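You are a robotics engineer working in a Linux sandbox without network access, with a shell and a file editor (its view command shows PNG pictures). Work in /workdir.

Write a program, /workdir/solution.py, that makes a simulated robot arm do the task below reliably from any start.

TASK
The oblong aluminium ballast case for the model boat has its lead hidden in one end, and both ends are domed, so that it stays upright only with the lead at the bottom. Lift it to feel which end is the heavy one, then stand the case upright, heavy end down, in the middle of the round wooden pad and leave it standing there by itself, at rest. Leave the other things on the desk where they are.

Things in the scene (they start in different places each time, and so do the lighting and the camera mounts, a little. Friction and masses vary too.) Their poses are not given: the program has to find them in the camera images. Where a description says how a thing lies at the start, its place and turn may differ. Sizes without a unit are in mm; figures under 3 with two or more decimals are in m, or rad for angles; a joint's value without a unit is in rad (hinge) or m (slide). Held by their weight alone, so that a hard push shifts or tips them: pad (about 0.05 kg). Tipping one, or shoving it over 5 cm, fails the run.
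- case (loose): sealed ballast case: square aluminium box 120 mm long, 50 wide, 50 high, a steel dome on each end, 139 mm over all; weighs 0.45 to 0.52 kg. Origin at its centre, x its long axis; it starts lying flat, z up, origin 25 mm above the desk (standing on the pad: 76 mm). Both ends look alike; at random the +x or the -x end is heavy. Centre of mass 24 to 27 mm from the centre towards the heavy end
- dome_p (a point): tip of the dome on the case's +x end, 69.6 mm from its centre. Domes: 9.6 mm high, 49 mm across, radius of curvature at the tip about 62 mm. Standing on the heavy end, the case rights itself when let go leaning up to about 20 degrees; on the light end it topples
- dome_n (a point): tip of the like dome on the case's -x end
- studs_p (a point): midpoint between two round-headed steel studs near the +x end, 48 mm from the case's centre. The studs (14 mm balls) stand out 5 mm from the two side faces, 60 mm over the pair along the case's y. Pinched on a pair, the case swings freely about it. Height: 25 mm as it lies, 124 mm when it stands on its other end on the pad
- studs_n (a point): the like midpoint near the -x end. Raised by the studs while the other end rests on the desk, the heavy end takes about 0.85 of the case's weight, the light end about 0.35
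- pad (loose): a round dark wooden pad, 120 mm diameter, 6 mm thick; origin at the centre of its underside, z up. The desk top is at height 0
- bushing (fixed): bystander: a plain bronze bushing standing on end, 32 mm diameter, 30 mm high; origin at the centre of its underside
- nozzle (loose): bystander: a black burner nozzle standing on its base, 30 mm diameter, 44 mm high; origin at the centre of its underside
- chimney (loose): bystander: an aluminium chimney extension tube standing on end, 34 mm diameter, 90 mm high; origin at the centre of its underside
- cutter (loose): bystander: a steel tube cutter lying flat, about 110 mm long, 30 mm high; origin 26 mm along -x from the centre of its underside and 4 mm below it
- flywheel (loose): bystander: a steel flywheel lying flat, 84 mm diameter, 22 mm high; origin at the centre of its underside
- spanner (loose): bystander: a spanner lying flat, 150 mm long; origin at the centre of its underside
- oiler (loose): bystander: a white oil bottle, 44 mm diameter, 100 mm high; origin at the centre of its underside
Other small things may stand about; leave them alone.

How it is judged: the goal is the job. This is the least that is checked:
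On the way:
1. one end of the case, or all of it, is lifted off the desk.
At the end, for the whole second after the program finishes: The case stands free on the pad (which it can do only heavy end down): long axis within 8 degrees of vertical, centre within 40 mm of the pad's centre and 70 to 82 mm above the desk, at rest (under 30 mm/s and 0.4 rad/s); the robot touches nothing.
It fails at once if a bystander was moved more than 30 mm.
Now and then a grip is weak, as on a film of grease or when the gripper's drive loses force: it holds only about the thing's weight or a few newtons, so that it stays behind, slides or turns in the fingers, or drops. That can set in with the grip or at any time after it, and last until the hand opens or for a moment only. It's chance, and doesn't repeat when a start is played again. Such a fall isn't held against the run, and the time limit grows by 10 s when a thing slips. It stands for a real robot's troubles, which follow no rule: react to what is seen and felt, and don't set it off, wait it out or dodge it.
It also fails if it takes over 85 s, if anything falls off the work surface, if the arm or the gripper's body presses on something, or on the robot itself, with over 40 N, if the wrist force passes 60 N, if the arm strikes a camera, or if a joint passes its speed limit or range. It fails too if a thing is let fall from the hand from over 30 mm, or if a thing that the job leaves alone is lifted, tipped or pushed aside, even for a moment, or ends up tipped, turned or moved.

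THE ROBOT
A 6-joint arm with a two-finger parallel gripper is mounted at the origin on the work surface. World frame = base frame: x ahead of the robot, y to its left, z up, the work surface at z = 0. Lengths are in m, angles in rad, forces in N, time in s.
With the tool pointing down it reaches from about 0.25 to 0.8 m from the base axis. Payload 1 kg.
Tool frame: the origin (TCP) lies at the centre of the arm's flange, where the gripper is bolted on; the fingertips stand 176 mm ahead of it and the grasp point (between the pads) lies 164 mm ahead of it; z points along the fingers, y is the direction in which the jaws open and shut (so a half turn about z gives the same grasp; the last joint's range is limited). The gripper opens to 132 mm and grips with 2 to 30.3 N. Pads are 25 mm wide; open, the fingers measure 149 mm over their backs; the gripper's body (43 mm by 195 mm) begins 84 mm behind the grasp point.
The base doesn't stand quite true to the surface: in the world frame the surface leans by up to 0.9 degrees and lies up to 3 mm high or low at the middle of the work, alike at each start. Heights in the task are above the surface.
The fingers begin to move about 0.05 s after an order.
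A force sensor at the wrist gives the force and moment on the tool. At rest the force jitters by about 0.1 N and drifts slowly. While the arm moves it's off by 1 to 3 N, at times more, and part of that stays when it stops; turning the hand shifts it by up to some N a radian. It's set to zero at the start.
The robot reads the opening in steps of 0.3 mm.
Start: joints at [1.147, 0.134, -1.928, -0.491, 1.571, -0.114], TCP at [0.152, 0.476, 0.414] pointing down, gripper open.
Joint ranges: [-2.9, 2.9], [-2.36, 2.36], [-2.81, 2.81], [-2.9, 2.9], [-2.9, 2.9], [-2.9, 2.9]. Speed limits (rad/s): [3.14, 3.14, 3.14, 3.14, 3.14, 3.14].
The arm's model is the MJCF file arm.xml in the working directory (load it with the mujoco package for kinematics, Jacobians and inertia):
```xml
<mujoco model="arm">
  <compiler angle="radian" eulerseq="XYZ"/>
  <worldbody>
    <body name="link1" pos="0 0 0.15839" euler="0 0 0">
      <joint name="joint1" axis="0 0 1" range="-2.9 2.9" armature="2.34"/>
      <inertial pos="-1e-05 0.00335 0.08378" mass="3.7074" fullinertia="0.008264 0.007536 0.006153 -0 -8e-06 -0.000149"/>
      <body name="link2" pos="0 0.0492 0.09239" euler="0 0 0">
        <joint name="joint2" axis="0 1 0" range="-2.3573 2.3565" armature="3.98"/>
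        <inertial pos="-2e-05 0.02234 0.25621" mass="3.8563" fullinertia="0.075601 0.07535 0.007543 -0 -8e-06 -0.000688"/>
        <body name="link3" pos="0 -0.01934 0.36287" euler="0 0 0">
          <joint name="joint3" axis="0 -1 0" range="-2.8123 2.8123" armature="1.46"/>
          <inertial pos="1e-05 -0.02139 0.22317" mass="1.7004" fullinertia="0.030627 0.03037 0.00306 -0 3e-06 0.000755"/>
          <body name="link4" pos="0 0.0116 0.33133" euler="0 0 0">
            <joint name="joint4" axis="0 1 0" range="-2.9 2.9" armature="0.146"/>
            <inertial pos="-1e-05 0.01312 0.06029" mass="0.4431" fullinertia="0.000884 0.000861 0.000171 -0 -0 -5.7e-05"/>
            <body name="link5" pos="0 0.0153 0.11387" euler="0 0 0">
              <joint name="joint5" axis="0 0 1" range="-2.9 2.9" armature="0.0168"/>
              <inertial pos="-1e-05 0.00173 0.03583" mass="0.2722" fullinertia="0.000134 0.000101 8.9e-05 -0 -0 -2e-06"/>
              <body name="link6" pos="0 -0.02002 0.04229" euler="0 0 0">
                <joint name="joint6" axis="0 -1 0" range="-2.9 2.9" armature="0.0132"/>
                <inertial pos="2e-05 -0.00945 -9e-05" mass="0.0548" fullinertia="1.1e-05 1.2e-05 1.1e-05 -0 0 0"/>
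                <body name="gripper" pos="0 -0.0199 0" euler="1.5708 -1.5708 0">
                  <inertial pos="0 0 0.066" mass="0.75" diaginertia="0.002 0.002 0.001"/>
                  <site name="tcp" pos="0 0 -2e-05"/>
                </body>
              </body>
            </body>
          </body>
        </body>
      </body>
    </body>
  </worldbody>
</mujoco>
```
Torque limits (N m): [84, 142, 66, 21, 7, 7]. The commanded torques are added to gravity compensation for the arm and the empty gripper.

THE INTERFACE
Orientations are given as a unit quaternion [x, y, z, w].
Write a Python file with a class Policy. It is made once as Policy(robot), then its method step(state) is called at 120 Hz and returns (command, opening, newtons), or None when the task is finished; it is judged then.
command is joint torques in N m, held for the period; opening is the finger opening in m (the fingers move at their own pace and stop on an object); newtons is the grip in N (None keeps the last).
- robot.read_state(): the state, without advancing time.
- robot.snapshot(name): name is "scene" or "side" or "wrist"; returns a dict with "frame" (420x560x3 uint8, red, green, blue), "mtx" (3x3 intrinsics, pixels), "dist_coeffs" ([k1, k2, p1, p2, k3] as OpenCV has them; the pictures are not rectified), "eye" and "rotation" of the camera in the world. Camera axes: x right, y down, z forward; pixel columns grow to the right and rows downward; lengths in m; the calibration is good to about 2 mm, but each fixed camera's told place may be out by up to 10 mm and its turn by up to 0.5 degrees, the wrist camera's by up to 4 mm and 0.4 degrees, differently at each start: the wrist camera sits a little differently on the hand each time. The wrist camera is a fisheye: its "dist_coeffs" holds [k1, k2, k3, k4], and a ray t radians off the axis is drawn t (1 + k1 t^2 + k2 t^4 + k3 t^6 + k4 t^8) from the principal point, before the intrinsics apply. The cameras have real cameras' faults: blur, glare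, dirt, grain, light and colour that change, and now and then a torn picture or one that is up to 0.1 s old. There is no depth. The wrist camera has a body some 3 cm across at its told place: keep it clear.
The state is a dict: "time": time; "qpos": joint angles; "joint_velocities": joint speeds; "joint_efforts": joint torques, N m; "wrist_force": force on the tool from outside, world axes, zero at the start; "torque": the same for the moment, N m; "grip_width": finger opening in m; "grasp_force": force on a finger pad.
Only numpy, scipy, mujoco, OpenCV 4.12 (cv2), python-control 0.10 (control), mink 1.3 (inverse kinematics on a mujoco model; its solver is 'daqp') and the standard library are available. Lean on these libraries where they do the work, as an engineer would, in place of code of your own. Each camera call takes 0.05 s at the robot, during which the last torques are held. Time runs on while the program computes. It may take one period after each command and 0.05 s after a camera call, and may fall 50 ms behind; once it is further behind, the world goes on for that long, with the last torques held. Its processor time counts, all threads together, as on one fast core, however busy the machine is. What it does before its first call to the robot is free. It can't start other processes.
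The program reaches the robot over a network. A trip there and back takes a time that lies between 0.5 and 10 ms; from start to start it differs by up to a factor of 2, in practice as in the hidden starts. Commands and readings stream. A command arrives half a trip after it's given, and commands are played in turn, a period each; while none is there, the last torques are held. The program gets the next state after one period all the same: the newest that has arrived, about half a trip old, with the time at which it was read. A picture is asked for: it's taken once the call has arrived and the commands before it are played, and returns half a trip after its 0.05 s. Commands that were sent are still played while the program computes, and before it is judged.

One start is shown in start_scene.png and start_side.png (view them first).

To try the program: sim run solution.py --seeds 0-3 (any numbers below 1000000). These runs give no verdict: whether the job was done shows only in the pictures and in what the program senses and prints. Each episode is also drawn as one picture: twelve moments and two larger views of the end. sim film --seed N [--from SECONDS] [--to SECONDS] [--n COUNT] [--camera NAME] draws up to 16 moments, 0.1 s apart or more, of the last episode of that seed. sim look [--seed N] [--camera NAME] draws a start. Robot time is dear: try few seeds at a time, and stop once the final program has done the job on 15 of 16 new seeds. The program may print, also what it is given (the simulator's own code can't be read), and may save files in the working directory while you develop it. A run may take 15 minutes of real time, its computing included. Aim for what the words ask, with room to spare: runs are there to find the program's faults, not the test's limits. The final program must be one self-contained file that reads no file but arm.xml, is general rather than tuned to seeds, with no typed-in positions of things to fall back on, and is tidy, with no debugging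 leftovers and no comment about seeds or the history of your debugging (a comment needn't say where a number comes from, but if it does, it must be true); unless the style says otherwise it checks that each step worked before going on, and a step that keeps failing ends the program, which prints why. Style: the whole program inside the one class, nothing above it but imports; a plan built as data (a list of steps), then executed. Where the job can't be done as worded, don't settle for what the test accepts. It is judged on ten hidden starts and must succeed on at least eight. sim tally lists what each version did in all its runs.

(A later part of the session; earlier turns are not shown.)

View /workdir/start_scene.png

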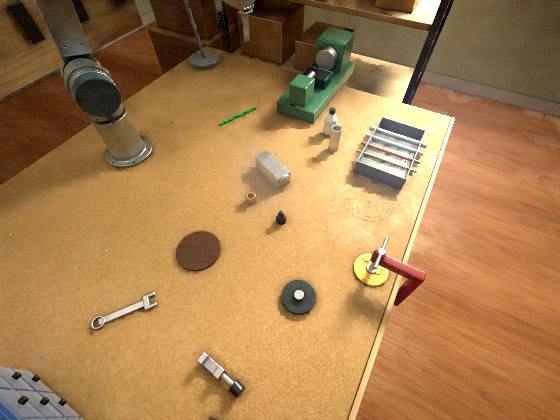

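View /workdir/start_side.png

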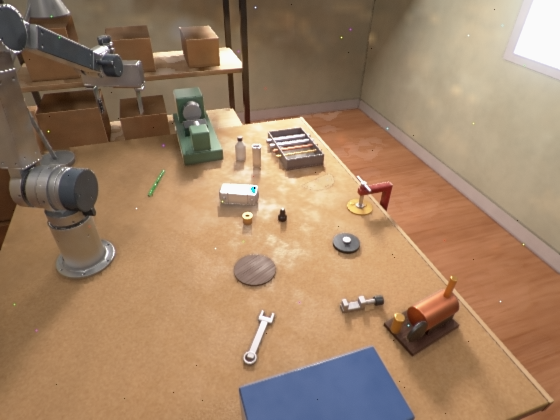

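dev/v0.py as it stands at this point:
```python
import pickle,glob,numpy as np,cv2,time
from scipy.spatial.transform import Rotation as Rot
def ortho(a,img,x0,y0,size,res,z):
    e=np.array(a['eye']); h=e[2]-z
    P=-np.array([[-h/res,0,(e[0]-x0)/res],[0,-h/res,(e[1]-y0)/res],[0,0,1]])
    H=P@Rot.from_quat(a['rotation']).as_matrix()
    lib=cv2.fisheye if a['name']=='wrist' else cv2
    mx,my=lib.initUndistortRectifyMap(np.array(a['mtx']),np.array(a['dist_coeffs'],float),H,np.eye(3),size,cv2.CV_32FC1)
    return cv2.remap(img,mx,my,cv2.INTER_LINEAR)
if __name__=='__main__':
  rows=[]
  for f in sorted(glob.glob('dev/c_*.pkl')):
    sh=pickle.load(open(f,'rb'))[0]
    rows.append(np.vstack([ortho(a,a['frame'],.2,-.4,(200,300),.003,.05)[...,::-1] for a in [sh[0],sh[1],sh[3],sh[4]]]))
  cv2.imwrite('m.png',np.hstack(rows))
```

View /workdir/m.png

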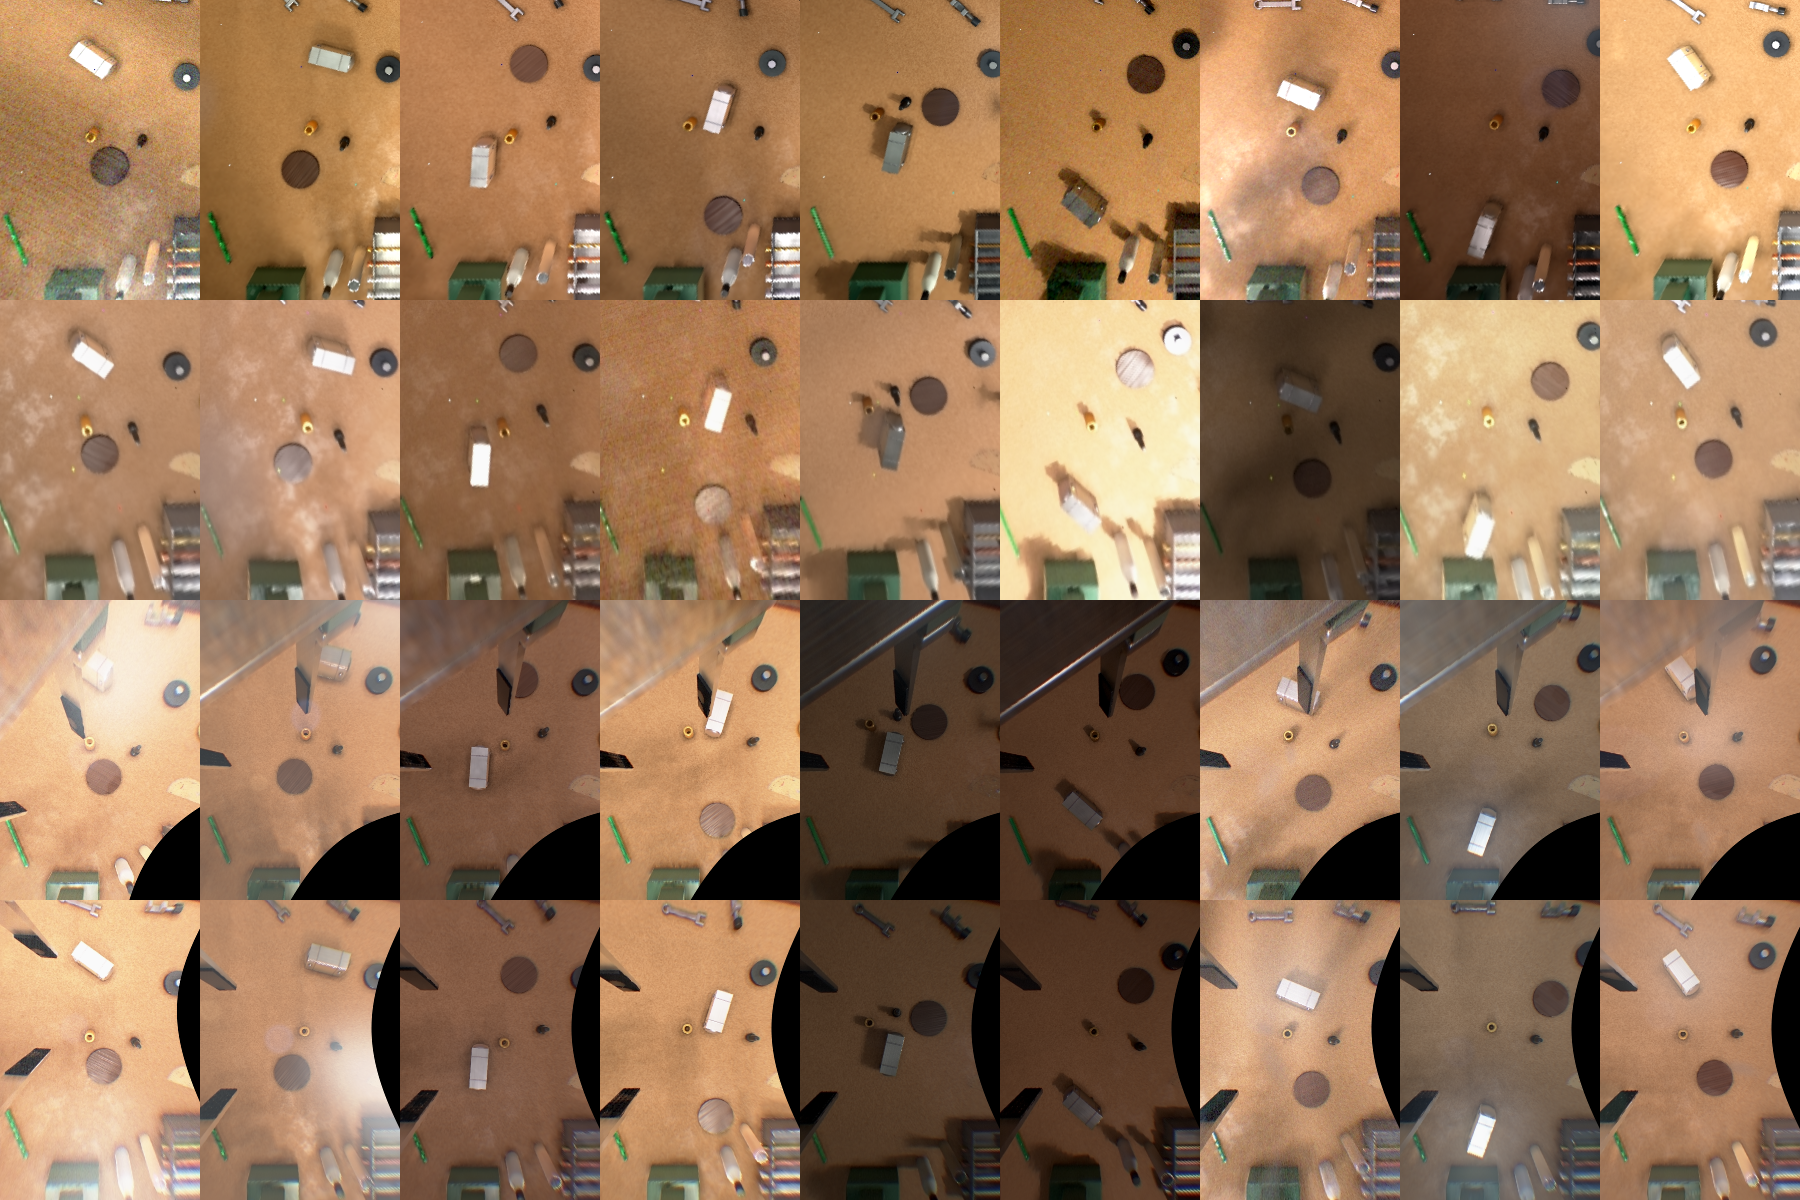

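```bash
cd /workdir && cat > dev/v1.py <<'EOF'
import sys; sys.path.insert(0,'dev')
from v0 import *
cv2.setNumThreads(1)
def outline(kind):
    if kind=='pad':
        a=np.linspace(0,2*np.pi,64,endpoint=False); n=np.c_[np.cos(a),np.sin(a)]; return n*.06,n
    P=[];N=[]
    for s in(1,-1):
        for u in np.linspace(-.055,.055,18): P.append([u,s*.025]);N.append([0,s])
        for u in np.linspace(-.02,.02,10): P.append([s*.06,u]);N.append([s,0])
    return np.array(P),np.array(N,float)
def rot(a): return np.array([[np.cos(a),-np.sin(a)],[np.sin(a),np.cos(a)]])
def search(views,kind,z,w):
    res=.004; x0,y0=.15,-.45; size=(175,240); pad=20
    G=0
    for a in views:
        L=np.log(a['frame'].astype(np.float32)+8); f=cv2.GaussianBlur(L@np.array(w,np.float32),(0,0),.8)
        o=ortho(a,f,x0,y0,size,res,z); o=cv2.GaussianBlur(o,(0,0),1.2)
        g=np.stack([cv2.Sobel(o,cv2.CV_32F,1,0),cv2.Sobel(o,cv2.CV_32F,0,1)],-1)
        m=np.linalg.norm(g,axis=2,keepdims=True)
        G=G+g/(m+3*np.median(m))/len(views)
    P,N=outline(kind); best=np.full(G.shape[:2],-1.); ang=best*0
    for yaw in ([0] if kind=='pad' else np.arange(0,np.pi,np.pi/24)):
        K=np.zeros((41,41,2),np.float32); ij=np.round(P@rot(yaw).T/res).astype(int)+20
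        np.add.at(K,(ij[:,1],ij[:,0]),-N@rot(yaw).T/len(P))
        s=sum(cv2.filter2D(G[...,c],-1,K[...,c],borderType=cv2.BORDER_CONSTANT) for c in(0,1))
        ang[s>best]=yaw; best=np.maximum(best,s)
    out=[]
    for k in range(2):
        i,j=np.unravel_index(best.argmax(),best.shape); out.append(np.round([x0+j*res,y0+i*res,ang[i,j],best[i,j]],3)); cv2.circle(best,(int(j),int(i)),20,-1,-1)
    return out
for f in sorted(glob.glob('dev/c_*.pkl')):
    sh=pickle.load(open(f,'rb'))[0]; v=[sh[0],sh[1],sh[4]]; t=time.time()
    print(*search(v,'case',.05,[-.7,0,1]),'|',*search(v,'pad',.006,[-1,0,.6]),round(time.time()-t,2))
EOF
python dev/v1.py
```

```text
[ 0.474 -0.222  0.654  0.773] [0.57  0.41  1.44  0.445] | [0.514 0.126 0.    0.748] [0.774 0.33  0.    0.465] 0.17
[ 0.59  -0.222  0.262  0.754] [0.77  0.31  0.    0.461] | [0.482 0.138 0.    0.819] [ 0.774 -0.182  0.     0.534] 0.21
[0.438 0.098 1.702 0.823] [0.546 0.402 1.571 0.537] | [ 0.57  -0.198  0.     0.852] [0.434 0.11  0.    0.472] 0.21
[ 0.554 -0.07   1.833  0.807] [0.59  0.39  1.309 0.485] | [0.554 0.282 0.    0.752] [0.758 0.33  0.    0.464] 0.23
[0.478 0.058 1.833 0.747] [0.594 0.402 1.702 0.554] | [ 0.602 -0.058  0.     0.907] [ 0.778 -0.202  0.     0.571] 0.24
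[0.442 0.23  0.785 0.701] [0.77  0.302 0.    0.511] | [ 0.626 -0.162  0.     0.712] [0.766 0.326 0.    0.456] 0.25
[ 0.494 -0.114  0.393  0.755] [0.59  0.438 1.44  0.533] | [0.546 0.19  0.    0.78 ] [0.766 0.334 0.    0.479] 0.24
[0.442 0.306 1.963 0.775] [0.746 0.31  0.    0.479] | [ 0.678 -0.118  0.     0.815] [0.762 0.33  0.    0.495] 0.24
[ 0.446 -0.194  0.916  0.764] [0.606 0.438 2.88  0.458] | [0.562 0.146 0.    0.776] [ 0.718 -0.266  0.     0.594] 0.23
```

```bash
cd /workdir && cat > solution.py <<'EOF'
import cv2
import mink
import mujoco
import numpy as np
from scipy.optimize import least_squares
from scipy.spatial.transform import Rotation


class Policy:
    DT = 1 / 120
    REACH = 0.164
    FRICTION = np.array([4.5, 6.0, 3.0, 0.7, 0.3, 0.3])
    TORQUE_LIMIT = np.array([84, 142, 66, 21, 7, 7])
    BANDWIDTH = 24.0
    HALF_LENGTH, HALF_WIDTH = 0.060, 0.025
    DOME_HEIGHT, DOME_RADIUS = 0.0096, 0.0245
    STUD = 0.048
    PAD_RADIUS, PAD_HEIGHT = 0.060, 0.006
    LOOK_Z = 0.18

    def __init__(self, robot):
        cv2.setNumThreads(1)
        self.robot = robot
        self.model = mujoco.MjModel.from_xml_path("arm.xml")
        self.model.opt.gravity[:] = 0
        self.data = mujoco.MjData(self.model)
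        self.ik = mink.Configuration(self.model)
        self.task = mink.FrameTask("tcp", "site", 1.0, 1.0)
        self.limits = [mink.ConfigurationLimit(self.model)]
        self.state = robot.read_state()
        self.q = np.array(self.state["qpos"])
        self.qd = np.zeros(6)
        self.integral = np.zeros(6)
        self.ik.update(self.q)
        self.pose = self.hand_pose(self.q)
        self.opening, self.grip = 0.132, 20.0
        self.forces = []
        self.mount = np.zeros(2)
        self.runner = self.run()

    def step(self, state):
        self.state = state
        self.forces.append(state["wrist_force"][2])
        if next(self.runner, "end") == "end":
            return None
        return self.servo(), self.opening, self.grip

    def hand_pose(self, q):
        self.data.qpos[:] = q
        mujoco.mj_kinematics(self.model, self.data)
        axes = self.data.site_xmat[0].reshape(3, 3)
        return np.r_[self.data.site_xpos[0] + self.REACH * axes[:, 2], np.arctan2(axes[1, 0], axes[0, 0])]

    def servo(self):
        turn = mink.SO3.from_rpy_radians(np.pi, 0.0, self.pose[3])
        self.task.set_target(mink.SE3.from_rotation_and_translation(turn, self.pose[:3] + [0, 0, self.REACH]))
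        qd = mink.solve_ik(self.ik, [self.task], self.DT, "daqp", damping=1e-6, limits=self.limits)
        qd /= max(1.0, np.abs(qd).max() / 2.6)
        self.ik.integrate_inplace(qd, self.DT)
        qdd = np.clip((qd - self.qd) / self.DT, -8, 8)
        self.q, self.qd = self.ik.q, qd
        self.data.qpos[:], self.data.qvel[:] = self.state["qpos"], qd
        mujoco.mj_forward(self.model, self.data)
        inertia = np.zeros((6, 6))
        mujoco.mj_fullM(self.model, self.data, inertia)
        gain = inertia + np.diag([0, 0, 0, 0, 0.01, 0.008])
        error, w = self.q - self.state["qpos"], self.BANDWIDTH
        self.integral = np.clip(self.integral + 5 * w * w * np.diag(gain) * error * self.DT, -2 * self.FRICTION, 2 * self.FRICTION)
        torque = (inertia @ qdd + self.data.qfrc_bias + self.FRICTION * np.tanh(qd / 0.02) + self.integral
                  + gain @ (w * w * error + 1.4 * w * (qd - self.state["joint_velocities"])))
        return np.clip(torque, -self.TORQUE_LIMIT, self.TORQUE_LIMIT)

    def wait(self, seconds):
        for _ in range(round(seconds / self.DT)):
            yield

    def follow(self, path, seconds, stop=None):
        for u in np.linspace(0, 1, max(2, round(seconds / self.DT)))[1:]:
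            if stop and stop():
                return False
            self.pose = path(u ** 3 * (10 - 15 * u + 6 * u * u))
            yield
        return True

    def move(self, goal, speed=0.3, stop=None):
        start, shift = self.pose, np.array(goal) - self.pose
        seconds = max(0.5, 0.3 + np.linalg.norm(shift[:3]) / speed, 0.2 + abs(shift[3]) / 1.35)
        return (yield from self.follow(lambda s: start + s * shift, seconds, stop))

    def force(self, seconds):
        return np.mean(self.forces[-round(seconds / self.DT):])

    @staticmethod
    def turn(a):
        return np.array([[np.cos(a), -np.sin(a)], [np.sin(a), np.cos(a)]])

    def picture(self, name):
        view = dict(self.robot.snapshot(name), name=name, yaw=self.hand_pose(self.state["qpos"])[3])
        view["log"] = np.log(view["frame"].astype(np.float32) + 8)
        yield from self.wait(0.06)
        return view

    def top_view(self, view, image, corner, size, pixel, z):
        eye = np.array(view["eye"])
        if view["name"] == "wrist":
            eye[:2] += self.turn(view["yaw"]) @ self.mount
        height = eye[2] - z
        plane = np.array([[height, 0, corner[0] - eye[0]], [0, height, corner[1] - eye[1]], [0, 0, -pixel]])
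        homography = plane @ Rotation.from_quat(view["rotation"]).as_matrix()
        lens = cv2.fisheye if view["name"] == "wrist" else cv2
        maps = lens.initUndistortRectifyMap(np.array(view["mtx"]), np.array(view["dist_coeffs"], float), homography / pixel, np.eye(3), size, cv2.CV_32FC1)
        return cv2.remap(image, *maps, cv2.INTER_LINEAR, borderMode=cv2.BORDER_REPLICATE)

    def shape(self, kind):
        if kind == "pad":
            a = np.linspace(0, 2 * np.pi, 64, endpoint=False)
            normals = np.c_[np.cos(a), np.sin(a)]
            return normals * self.PAD_RADIUS, normals, self.PAD_HEIGHT, np.float32([-1, 0, 0.6])
        points, normals = [], []
        for s in (1, -1):
            points += [[u, s * self.HALF_WIDTH] for u in np.linspace(-0.055, 0.055, 18)]
            points += [[s * self.HALF_LENGTH, u] for u in np.linspace(-0.02, 0.02, 10)]
            normals += [[0, s]] * 18 + [[s, 0]] * 10
        return np.array(points), np.array(normals, float), 2 * self.HALF_WIDTH, np.float32([-0.7, 0, 1])

    def search(self, views, kind):
        points, normals, z, colour = self.shape(kind)
        pixel, corner, size = 0.004, np.array([0.2, -0.45]), (150, 225)
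        edges = 0
        for view in views:
            image = cv2.GaussianBlur(view["log"] @ colour, (0, 0), 0.8)
            top = cv2.GaussianBlur(self.top_view(view, image, corner, size, pixel, z), (0, 0), 1.2)
            slope = np.dstack(np.gradient(top)[::-1])
            steep = np.linalg.norm(slope, axis=2, keepdims=True)
            edges = edges + slope / (steep + 3 * np.median(steep) + 1e-4) / len(views)
            yield
        best = (-1, None)
        for yaw in [0] if kind == "pad" else np.arange(0, np.pi, np.pi / 24):
            kernel = np.zeros((41, 41, 2), np.float32)
            cells = np.round(points @ self.turn(yaw).T / pixel).astype(int) + 20
            np.add.at(kernel, (cells[:, 1], cells[:, 0]), -normals @ self.turn(yaw).T / len(points))
            score = sum(cv2.filter2D(edges[..., c], -1, kernel[..., c], borderType=cv2.BORDER_CONSTANT) for c in (0, 1))
            _, peak, _, cell = cv2.minMaxLoc(score)
            if peak > best[0]:
                best = (peak, np.r_[corner + pixel * np.array(cell), yaw])
            yield
        return best

    def fit(self, view, kind, guess):
        points, normals, z, colour = self.shape(kind)
        pixel, corner = 0.001, guess[:2] - 0.1
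        top = cv2.GaussianBlur(self.top_view(view, view["log"] @ colour, corner, (200, 200), pixel, z), (0, 0), 1.0)
        x = np.r_[guess, 1.0]
        for span in (14, 6, 3):
            p, n = x[:2] + x[3] * points @ self.turn(x[2]).T, normals @ self.turn(x[2]).T
            steps = np.arange(-span, span + 0.1, 0.25) * pixel
            rays = ((p[:, None] + n[:, None] * steps[:, None] - corner) / pixel).astype(np.float32)
            profile = cv2.remap(top, rays, None, cv2.INTER_CUBIC)
            found = p + n * steps[np.gradient(profile, axis=1).argmin(axis=1), None]

            def misses(x):
                return np.sum((found - x[:2] - x[3] * points @ self.turn(x[2]).T) * n, axis=1) / pixel

            x = least_squares(misses, x, loss="soft_l1", f_scale=0.5, x_scale=[0.001, 0.001, 0.02, 0.02], max_nfev=12).x
            yield
        print(kind, x.round(4), np.mean(np.abs(misses(x)) < 1.2), "z", round(view["eye"][2] - (view["eye"][2] - z) / x[3] - z, 4))
        return x

    def look(self, xy, yaw):
        yield from self.move(np.r_[xy - self.turn(yaw) @ [0.085, 0.01], self.LOOK_Z, yaw])
        yield from self.wait(0.25)
        return (yield from self.picture("wrist"))

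    def arc(self, lean):
        a = np.linspace(np.pi / 2, 0, 91)
        foot = np.maximum(self.HALF_WIDTH * np.sin(a), np.hypot(self.DOME_HEIGHT * np.cos(a), self.DOME_RADIUS * np.sin(a)))
        z = (self.HALF_LENGTH + self.STUD) * np.cos(a) + foot
        x = np.r_[0, np.cumsum((z[1:] + z[:-1]) / 2 * (a[0] - a[1]))]
        from scipy.interpolate import CubicSpline
        return np.c_[x, z - z[0]]

    def run(self):
        from scipy.interpolate import CubicSpline
        arc = CubicSpline(np.linspace(0, 1, 91), self.arc(0))
        views = [(yield from self.picture("scene")), (yield from self.picture("side"))]
        yield from self.move([0.40, 0.03, 0.27, 0.0], 0.4)
        yield from self.wait(0.25)
        views.append((yield from self.picture("wrist")))
        s1, case = yield from self.search(views, "case")
        s2, pad = yield from self.search(views, "pad")
        print(s1, case, s2, pad)
        pv = yield from self.look(pad[:2], 0.0)
        az = np.arctan2(case[1], case[0])
        yaw = az + (case[2] - az + np.pi / 2) % np.pi - np.pi / 2
        yaws = [yaw - np.sign(yaw - az) * 2.2, yaw]
        got = []
        for y in yaws:
            v = yield from self.look(case[:2], y)
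            got.append((v["yaw"], (yield from self.fit(v, "case", case))))
        self.mount = np.linalg.solve(self.turn(got[0][0]) - self.turn(got[1][0]), got[1][1][:2] - got[0][1][:2])
        print("mount", self.mount)
        case = yield from self.fit(v, "case", case)
        pad = yield from self.fit(pv, "pad", pad)
        yaw = yaw + (case[2] - yaw + np.pi / 2) % np.pi - np.pi / 2
        axis = self.turn(yaw)[:, 0]
        self.opening = 0.08
        for end in (-1, 1):
            xy = case[:2] + end * self.STUD * axis
            yield from self.move(np.r_[xy, 0.085, yaw])
            yield from self.move(np.r_[xy, 0.024, yaw], 0.08)
            yield from self.wait(0.35)
            zero = self.force(0.2)
            self.opening = 0.0
            yield from self.wait(0.8)
            start = self.pose
            def path(s):
                x, z = arc(s)
                return start + np.r_[-end * axis * x, z + 0.002 * s ** 4, 0]
            yield from self.follow(lambda s: path(0.08 * s), 0.8)
            yield from self.wait(0.5)
            load = zero - self.force(0.3)
            print(self.state["time"], "load", load, self.state["grip_width"], self.state["grasp_force"])
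            if load < 2.85:
                break
            yield from self.follow(lambda s: path(0.08 * (1 - s)), 0.8)
            self.opening = 0.08
            yield from self.wait(0.5)
            yield from self.move(np.r_[xy, 0.085, yaw], 0.15)
        yield from self.follow(lambda s: path(0.08 + 0.92 * s), 3.5)
        yield from self.wait(0.5)
        z0 = self.pose[2]
        yield from self.move(self.pose + [0, 0, 0.058, 0], 0.06)
        yield from self.wait(1.0)
        print(self.state["time"], "hang", zero - self.force(0.3))
        yield from self.picture("wrist")
        yield from self.move(np.r_[pad[:2], self.pose[2:]], 0.12)
        yield from self.move(np.r_[pad[:2], z0 + 0.014, yaw], 0.06)
        yield from self.wait(0.6)
        hang = self.force(0.3)
        yield from self.picture("wrist")
        while self.force(0.05) - hang < 3.0 and self.pose[2] > z0 - 0.01:
            self.pose = self.pose - [0, 0, 0.008 * self.DT, 0]
            yield
        print(self.state["time"], "touch", self.pose[2], z0)
        yield from self.wait(0.5)
        self.grip = 3
        yield from self.wait(0.3)
        self.opening = 0.1
        yield from self.wait(0.6)
        yield from self.move(np.r_[pad[:2], self.LOOK_Z, yaw], 0.1)
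        for k in range(6):
            yield from self.picture("wrist")
            yield from self.wait(0.1)
        yield from self.look(pad[:2], yaw)
        yield from self.picture("scene")
        yield from self.picture("side")
EOF
cat > dev/hook.py <<'EOF'


import pickle, time, os
_Base = Policy
class Policy(_Base):
    def __init__(self, robot):
        self._log, self._shots = [], []
        super().__init__(robot)
    def picture(self, name):
        v = yield from super().picture(name)
        self._shots.append({**{k: x for k, x in v.items() if k in ("frame","mtx","dist_coeffs","eye","rotation","name","yaw")}, "t": self.state["time"], "pose": self.pose.copy()})
        return v
    def inject(self, out):
        return out
    def step(self, st):
        out = super().step(st)
        if out is None or st["time"] > 84.5 and not getattr(self, "_saved", 0):
            self._saved = 1
            name = f"dev/r_{time.time():.0f}_{os.getpid()}.pkl"
            pickle.dump((self._shots, self._log), open(name, "wb")); print("saved", name)
        if out is None: return None
        out = self.inject(out)
        self._log.append(np.r_[st["time"], self.pose, self.hand_pose(st["qpos"]), st["wrist_force"], st["torque"], st["grip_width"], st["grasp_force"], st["joint_velocities"]])
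        return out
EOF
cat > dev/plot.py <<'EOF'
import sys,pickle,glob,numpy as np,cv2,matplotlib; matplotlib.use('Agg'); import matplotlib.pyplot as P
f=sys.argv[1] if len(sys.argv)>1 and sys.argv[1]!='-' else sorted(glob.glob('dev/r_*.pkl'))[-1]
sh,log=pickle.load(open(f,'rb')); L=np.array(log)
if len(sys.argv)>2: L=L[(L[:,0]>float(sys.argv[2]))&(L[:,0]<float(sys.argv[3]))]
t=L[:,0]
f,ax=P.subplots(6,1,figsize=(20,15),sharex=True)
ax[0].plot(t,L[:,3]); ax[1].plot(t,1e3*(L[:,5:8]-L[:,1:4])); ax[1].set_ylim(-3,3); ax[2].plot(t,L[:,9:11],lw=.5); ax[3].plot(t,L[:,11]); ax[4].plot(t,L[:,12:15]); ax[5].plot(t,L[:,15]*1e3,t,L[:,16])
for a in ax:a.grid()
P.tight_layout();P.savefig('p.png',dpi=80)
I=[cv2.putText(np.ascontiguousarray(a['frame'][...,::-1]),'%.1f'%a['t'],(5,20),0,.7,(0,255,0),2) for a in sh][2:]
while len(I)%4: I.append(I[0]*0)
cv2.imwrite('m.png',np.vstack([np.hstack(I[i:i+4]) for i in range(0,len(I),4)]))
EOF
cat solution.py dev/hook.py > dev/t.py; sim run dev/t.py --seeds 0; python dev/plot.py
```

```text
seed 0: ran (30.17 s)
  peaks (forces smoothed over 0.04 s; joint_speed as a share of its limit): {'wrist_N': 5.4, 'joint_speed': 0.83}
  printed:
    0.705122709274292 [ 0.472      -0.222       0.65449847] 0.7591829299926758 [0.512 0.126 0.   ]
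    case [ 0.4815 -0.218   0.6313  1.0375] 0.8571428571428571 z 0.0099
    case [ 0.4764 -0.2234  0.6272  1.0296] 0.9285714285714286 z 0.0079
    mount [ 0.00394136 -0.00126201]
    case [ 0.4805 -0.2218  0.6278  1.0279] 0.9285714285714286 z 0.0074
    pad [ 0.5178  0.1231 -0.0612  1.0162] 0.921875 z 0.0051
    11.6083 load 2.499170981180248 0.058604 20.000044405460358
    17.8583 hang 5.279190643581933
    24.1417 touch 0.11913333333333359 0.11859999999999998
    saved dev/r_1799214588_9789.pkl
seed 0 drawn, picture: /workdir/pics/film_11_0.png
1 run
```

View /workdir/pics/film_11_0.png

View /workdir/p.png

View /workdir/m.png

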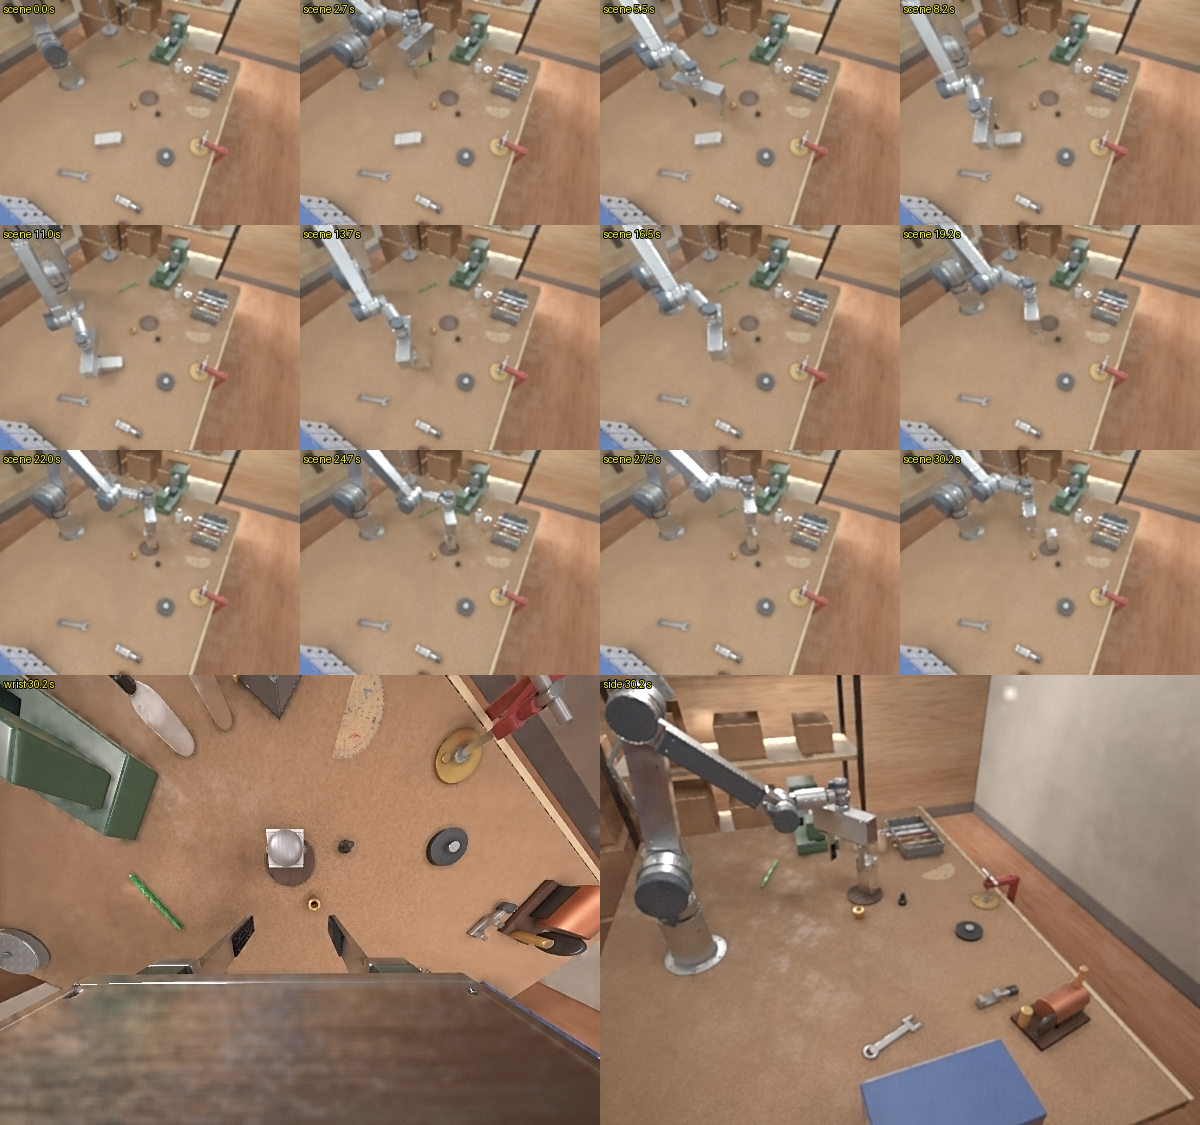

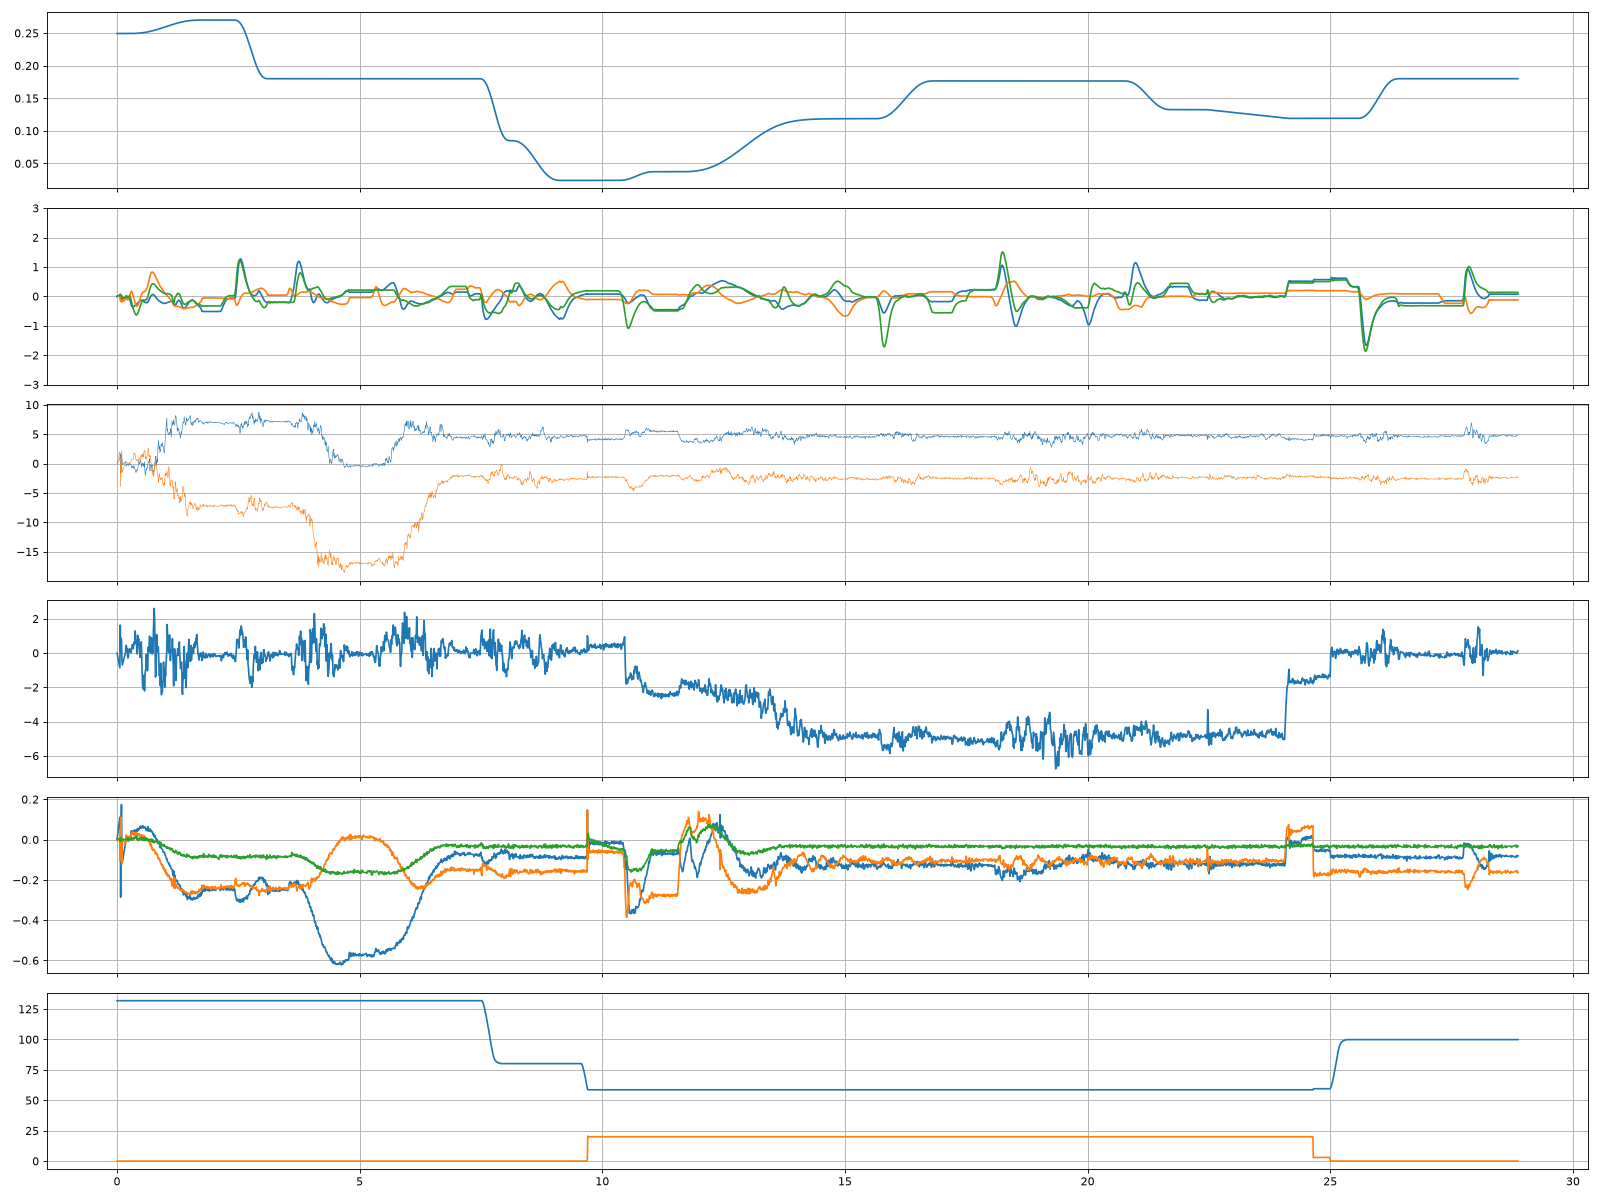

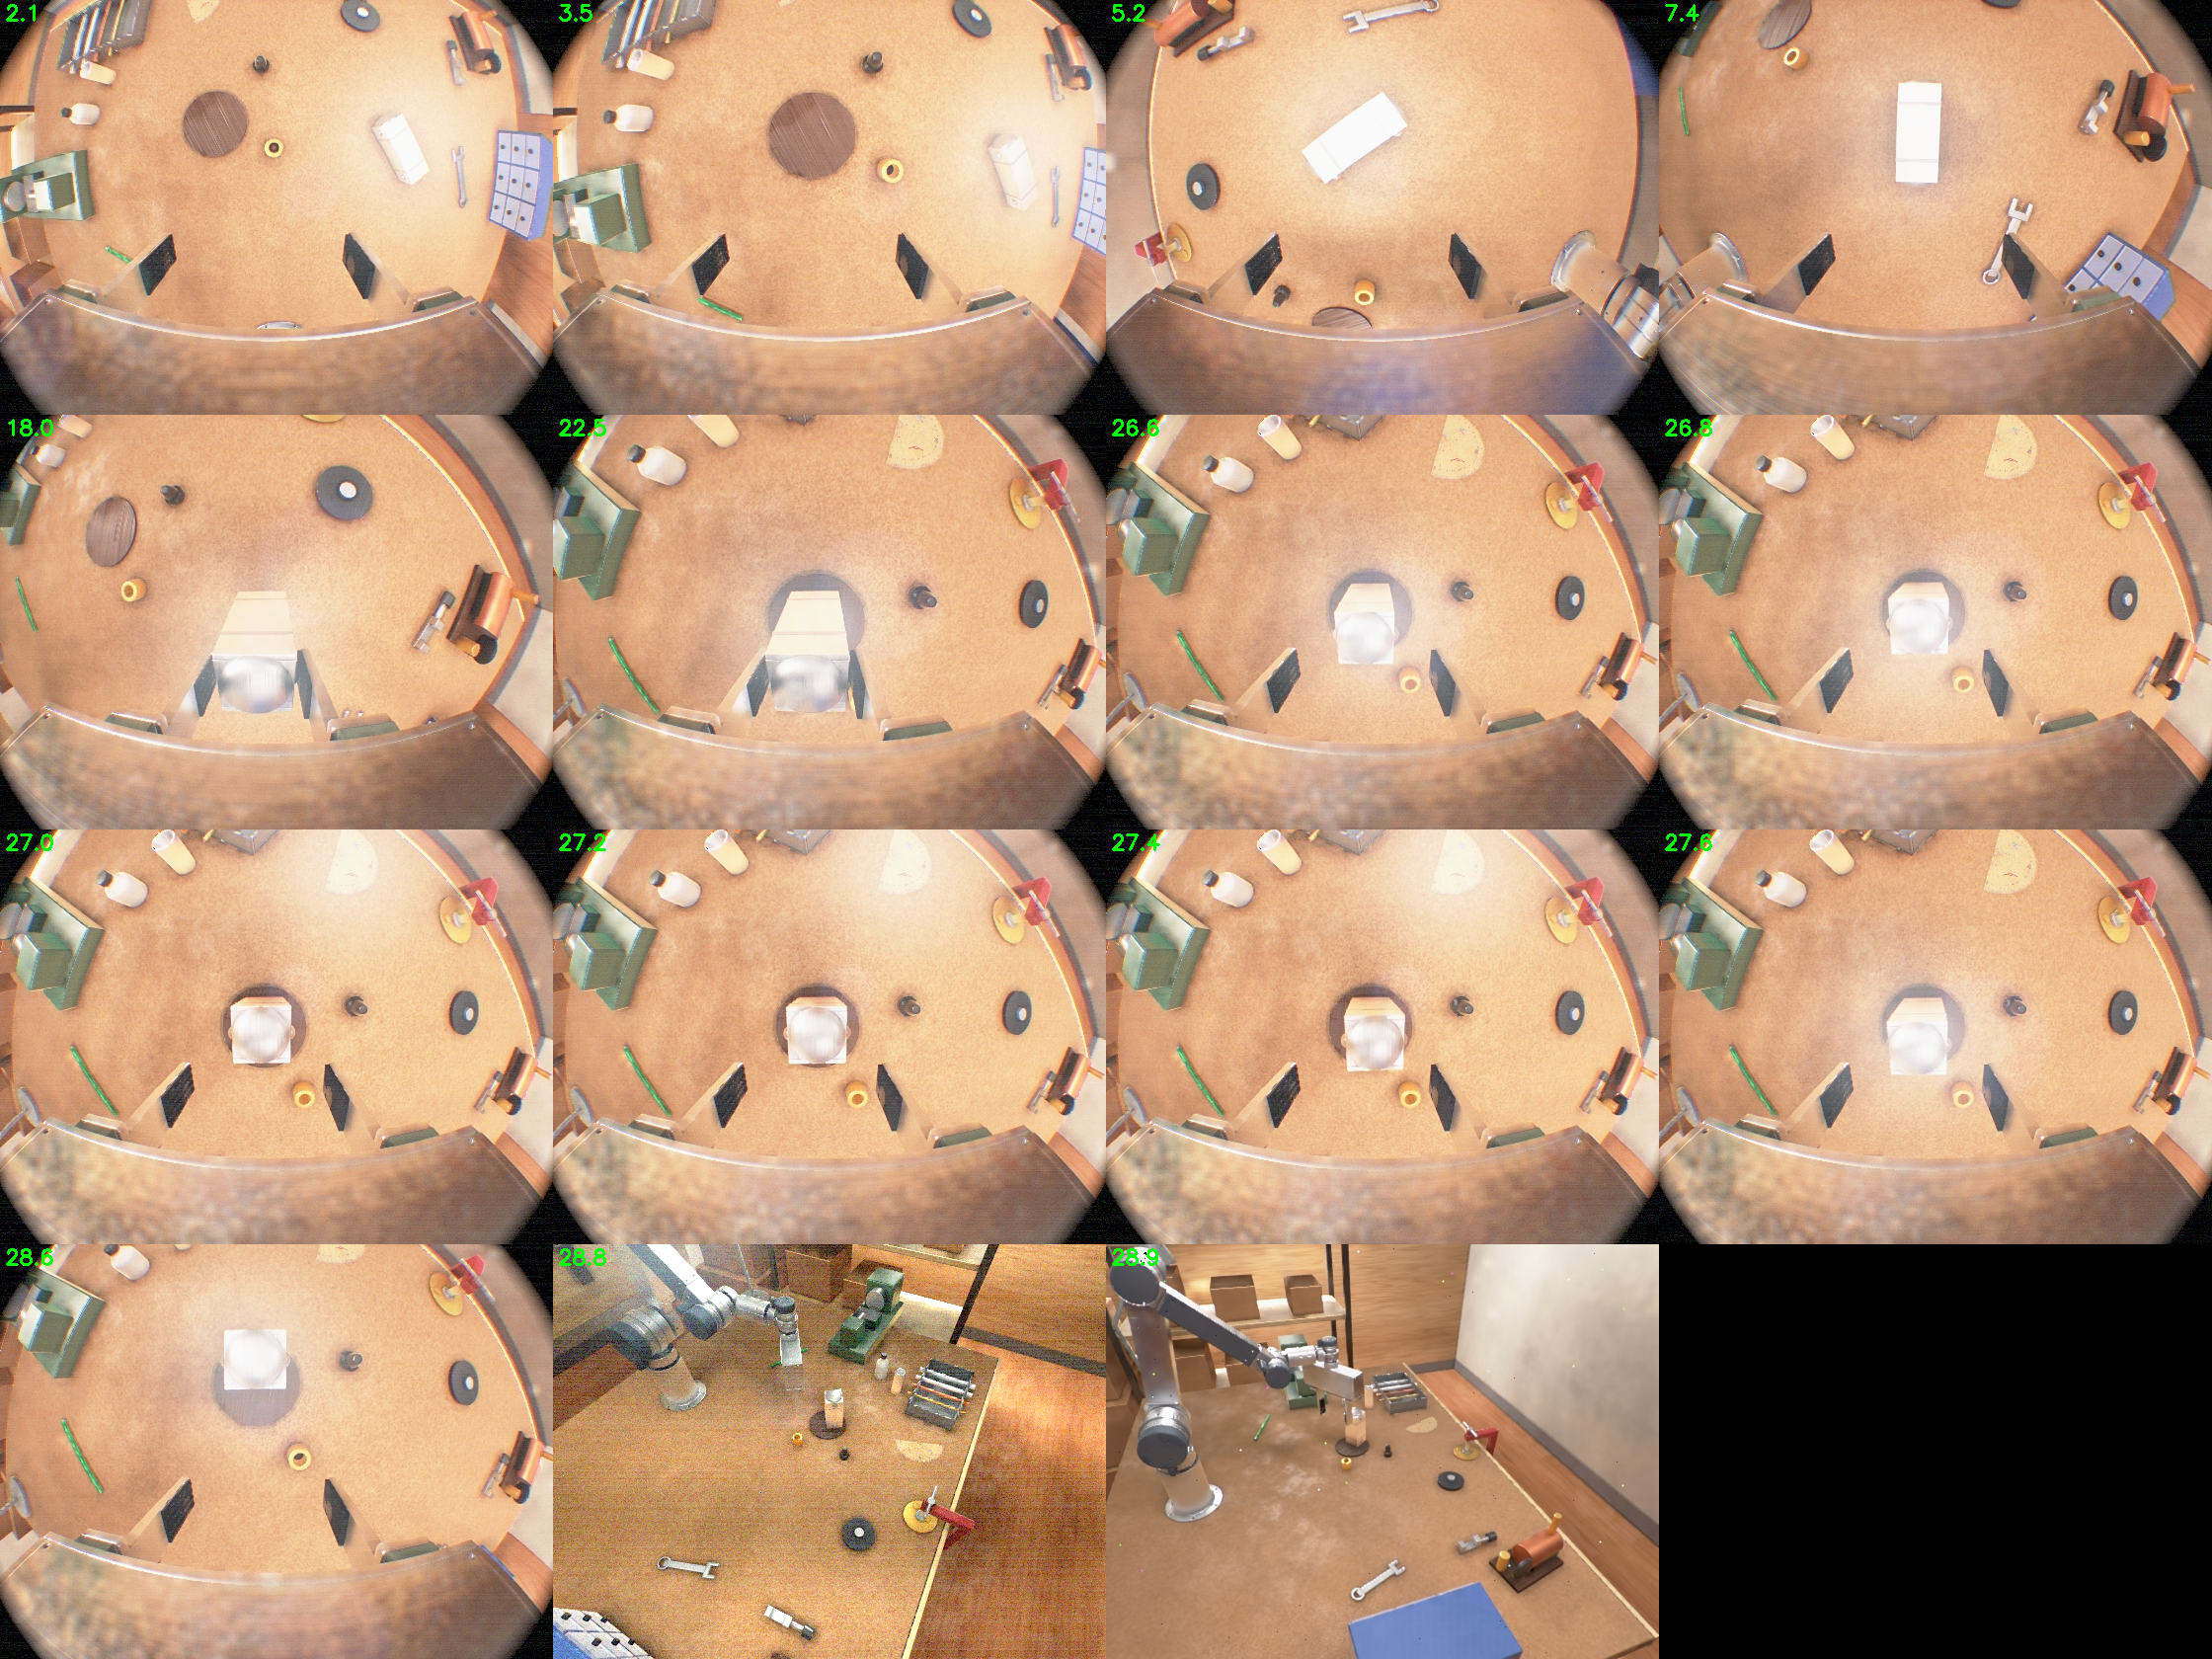

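```bash
cd /workdir && cat > dev/v2.py <<'EOF'
import sys; sys.path.insert(0,'dev')
from v0 import *
rows=[]
for f in sorted(glob.glob('dev/c_*.pkl')):
    sh=pickle.load(open(f,'rb'))[0]; D=[]
    for a in [sh[0],sh[4]]:
        L=cv2.GaussianBlur(np.log(a['frame'].astype(np.float32)+8),(0,0),1.0)
        o=ortho(a,L,.2,-.45,(150,225),.004,.02)
        d=cv2.morphologyEx(o,cv2.MORPH_GRADIENT,np.ones((3,3))).max(axis=2)
        D.append(d/np.median(d))
    m=(D[1]>4)&(cv2.dilate(D[0],np.ones((5,5)))>3)
    g=lambda x:cv2.cvtColor(np.clip(x*25,0,255).astype(np.uint8),cv2.COLOR_GRAY2BGR)
    rows.append(np.vstack([ortho(sh[4],sh[4]['frame'],.2,-.45,(150,225),.004,.02)[...,::-1],g(D[0]),g(D[1]),g(m*10.)]))
cv2.imwrite('m.png',cv2.resize(np.hstack(rows),None,fx=1.3,fy=1.3))
EOF
python dev/v2.py
```

View /workdir/m.png

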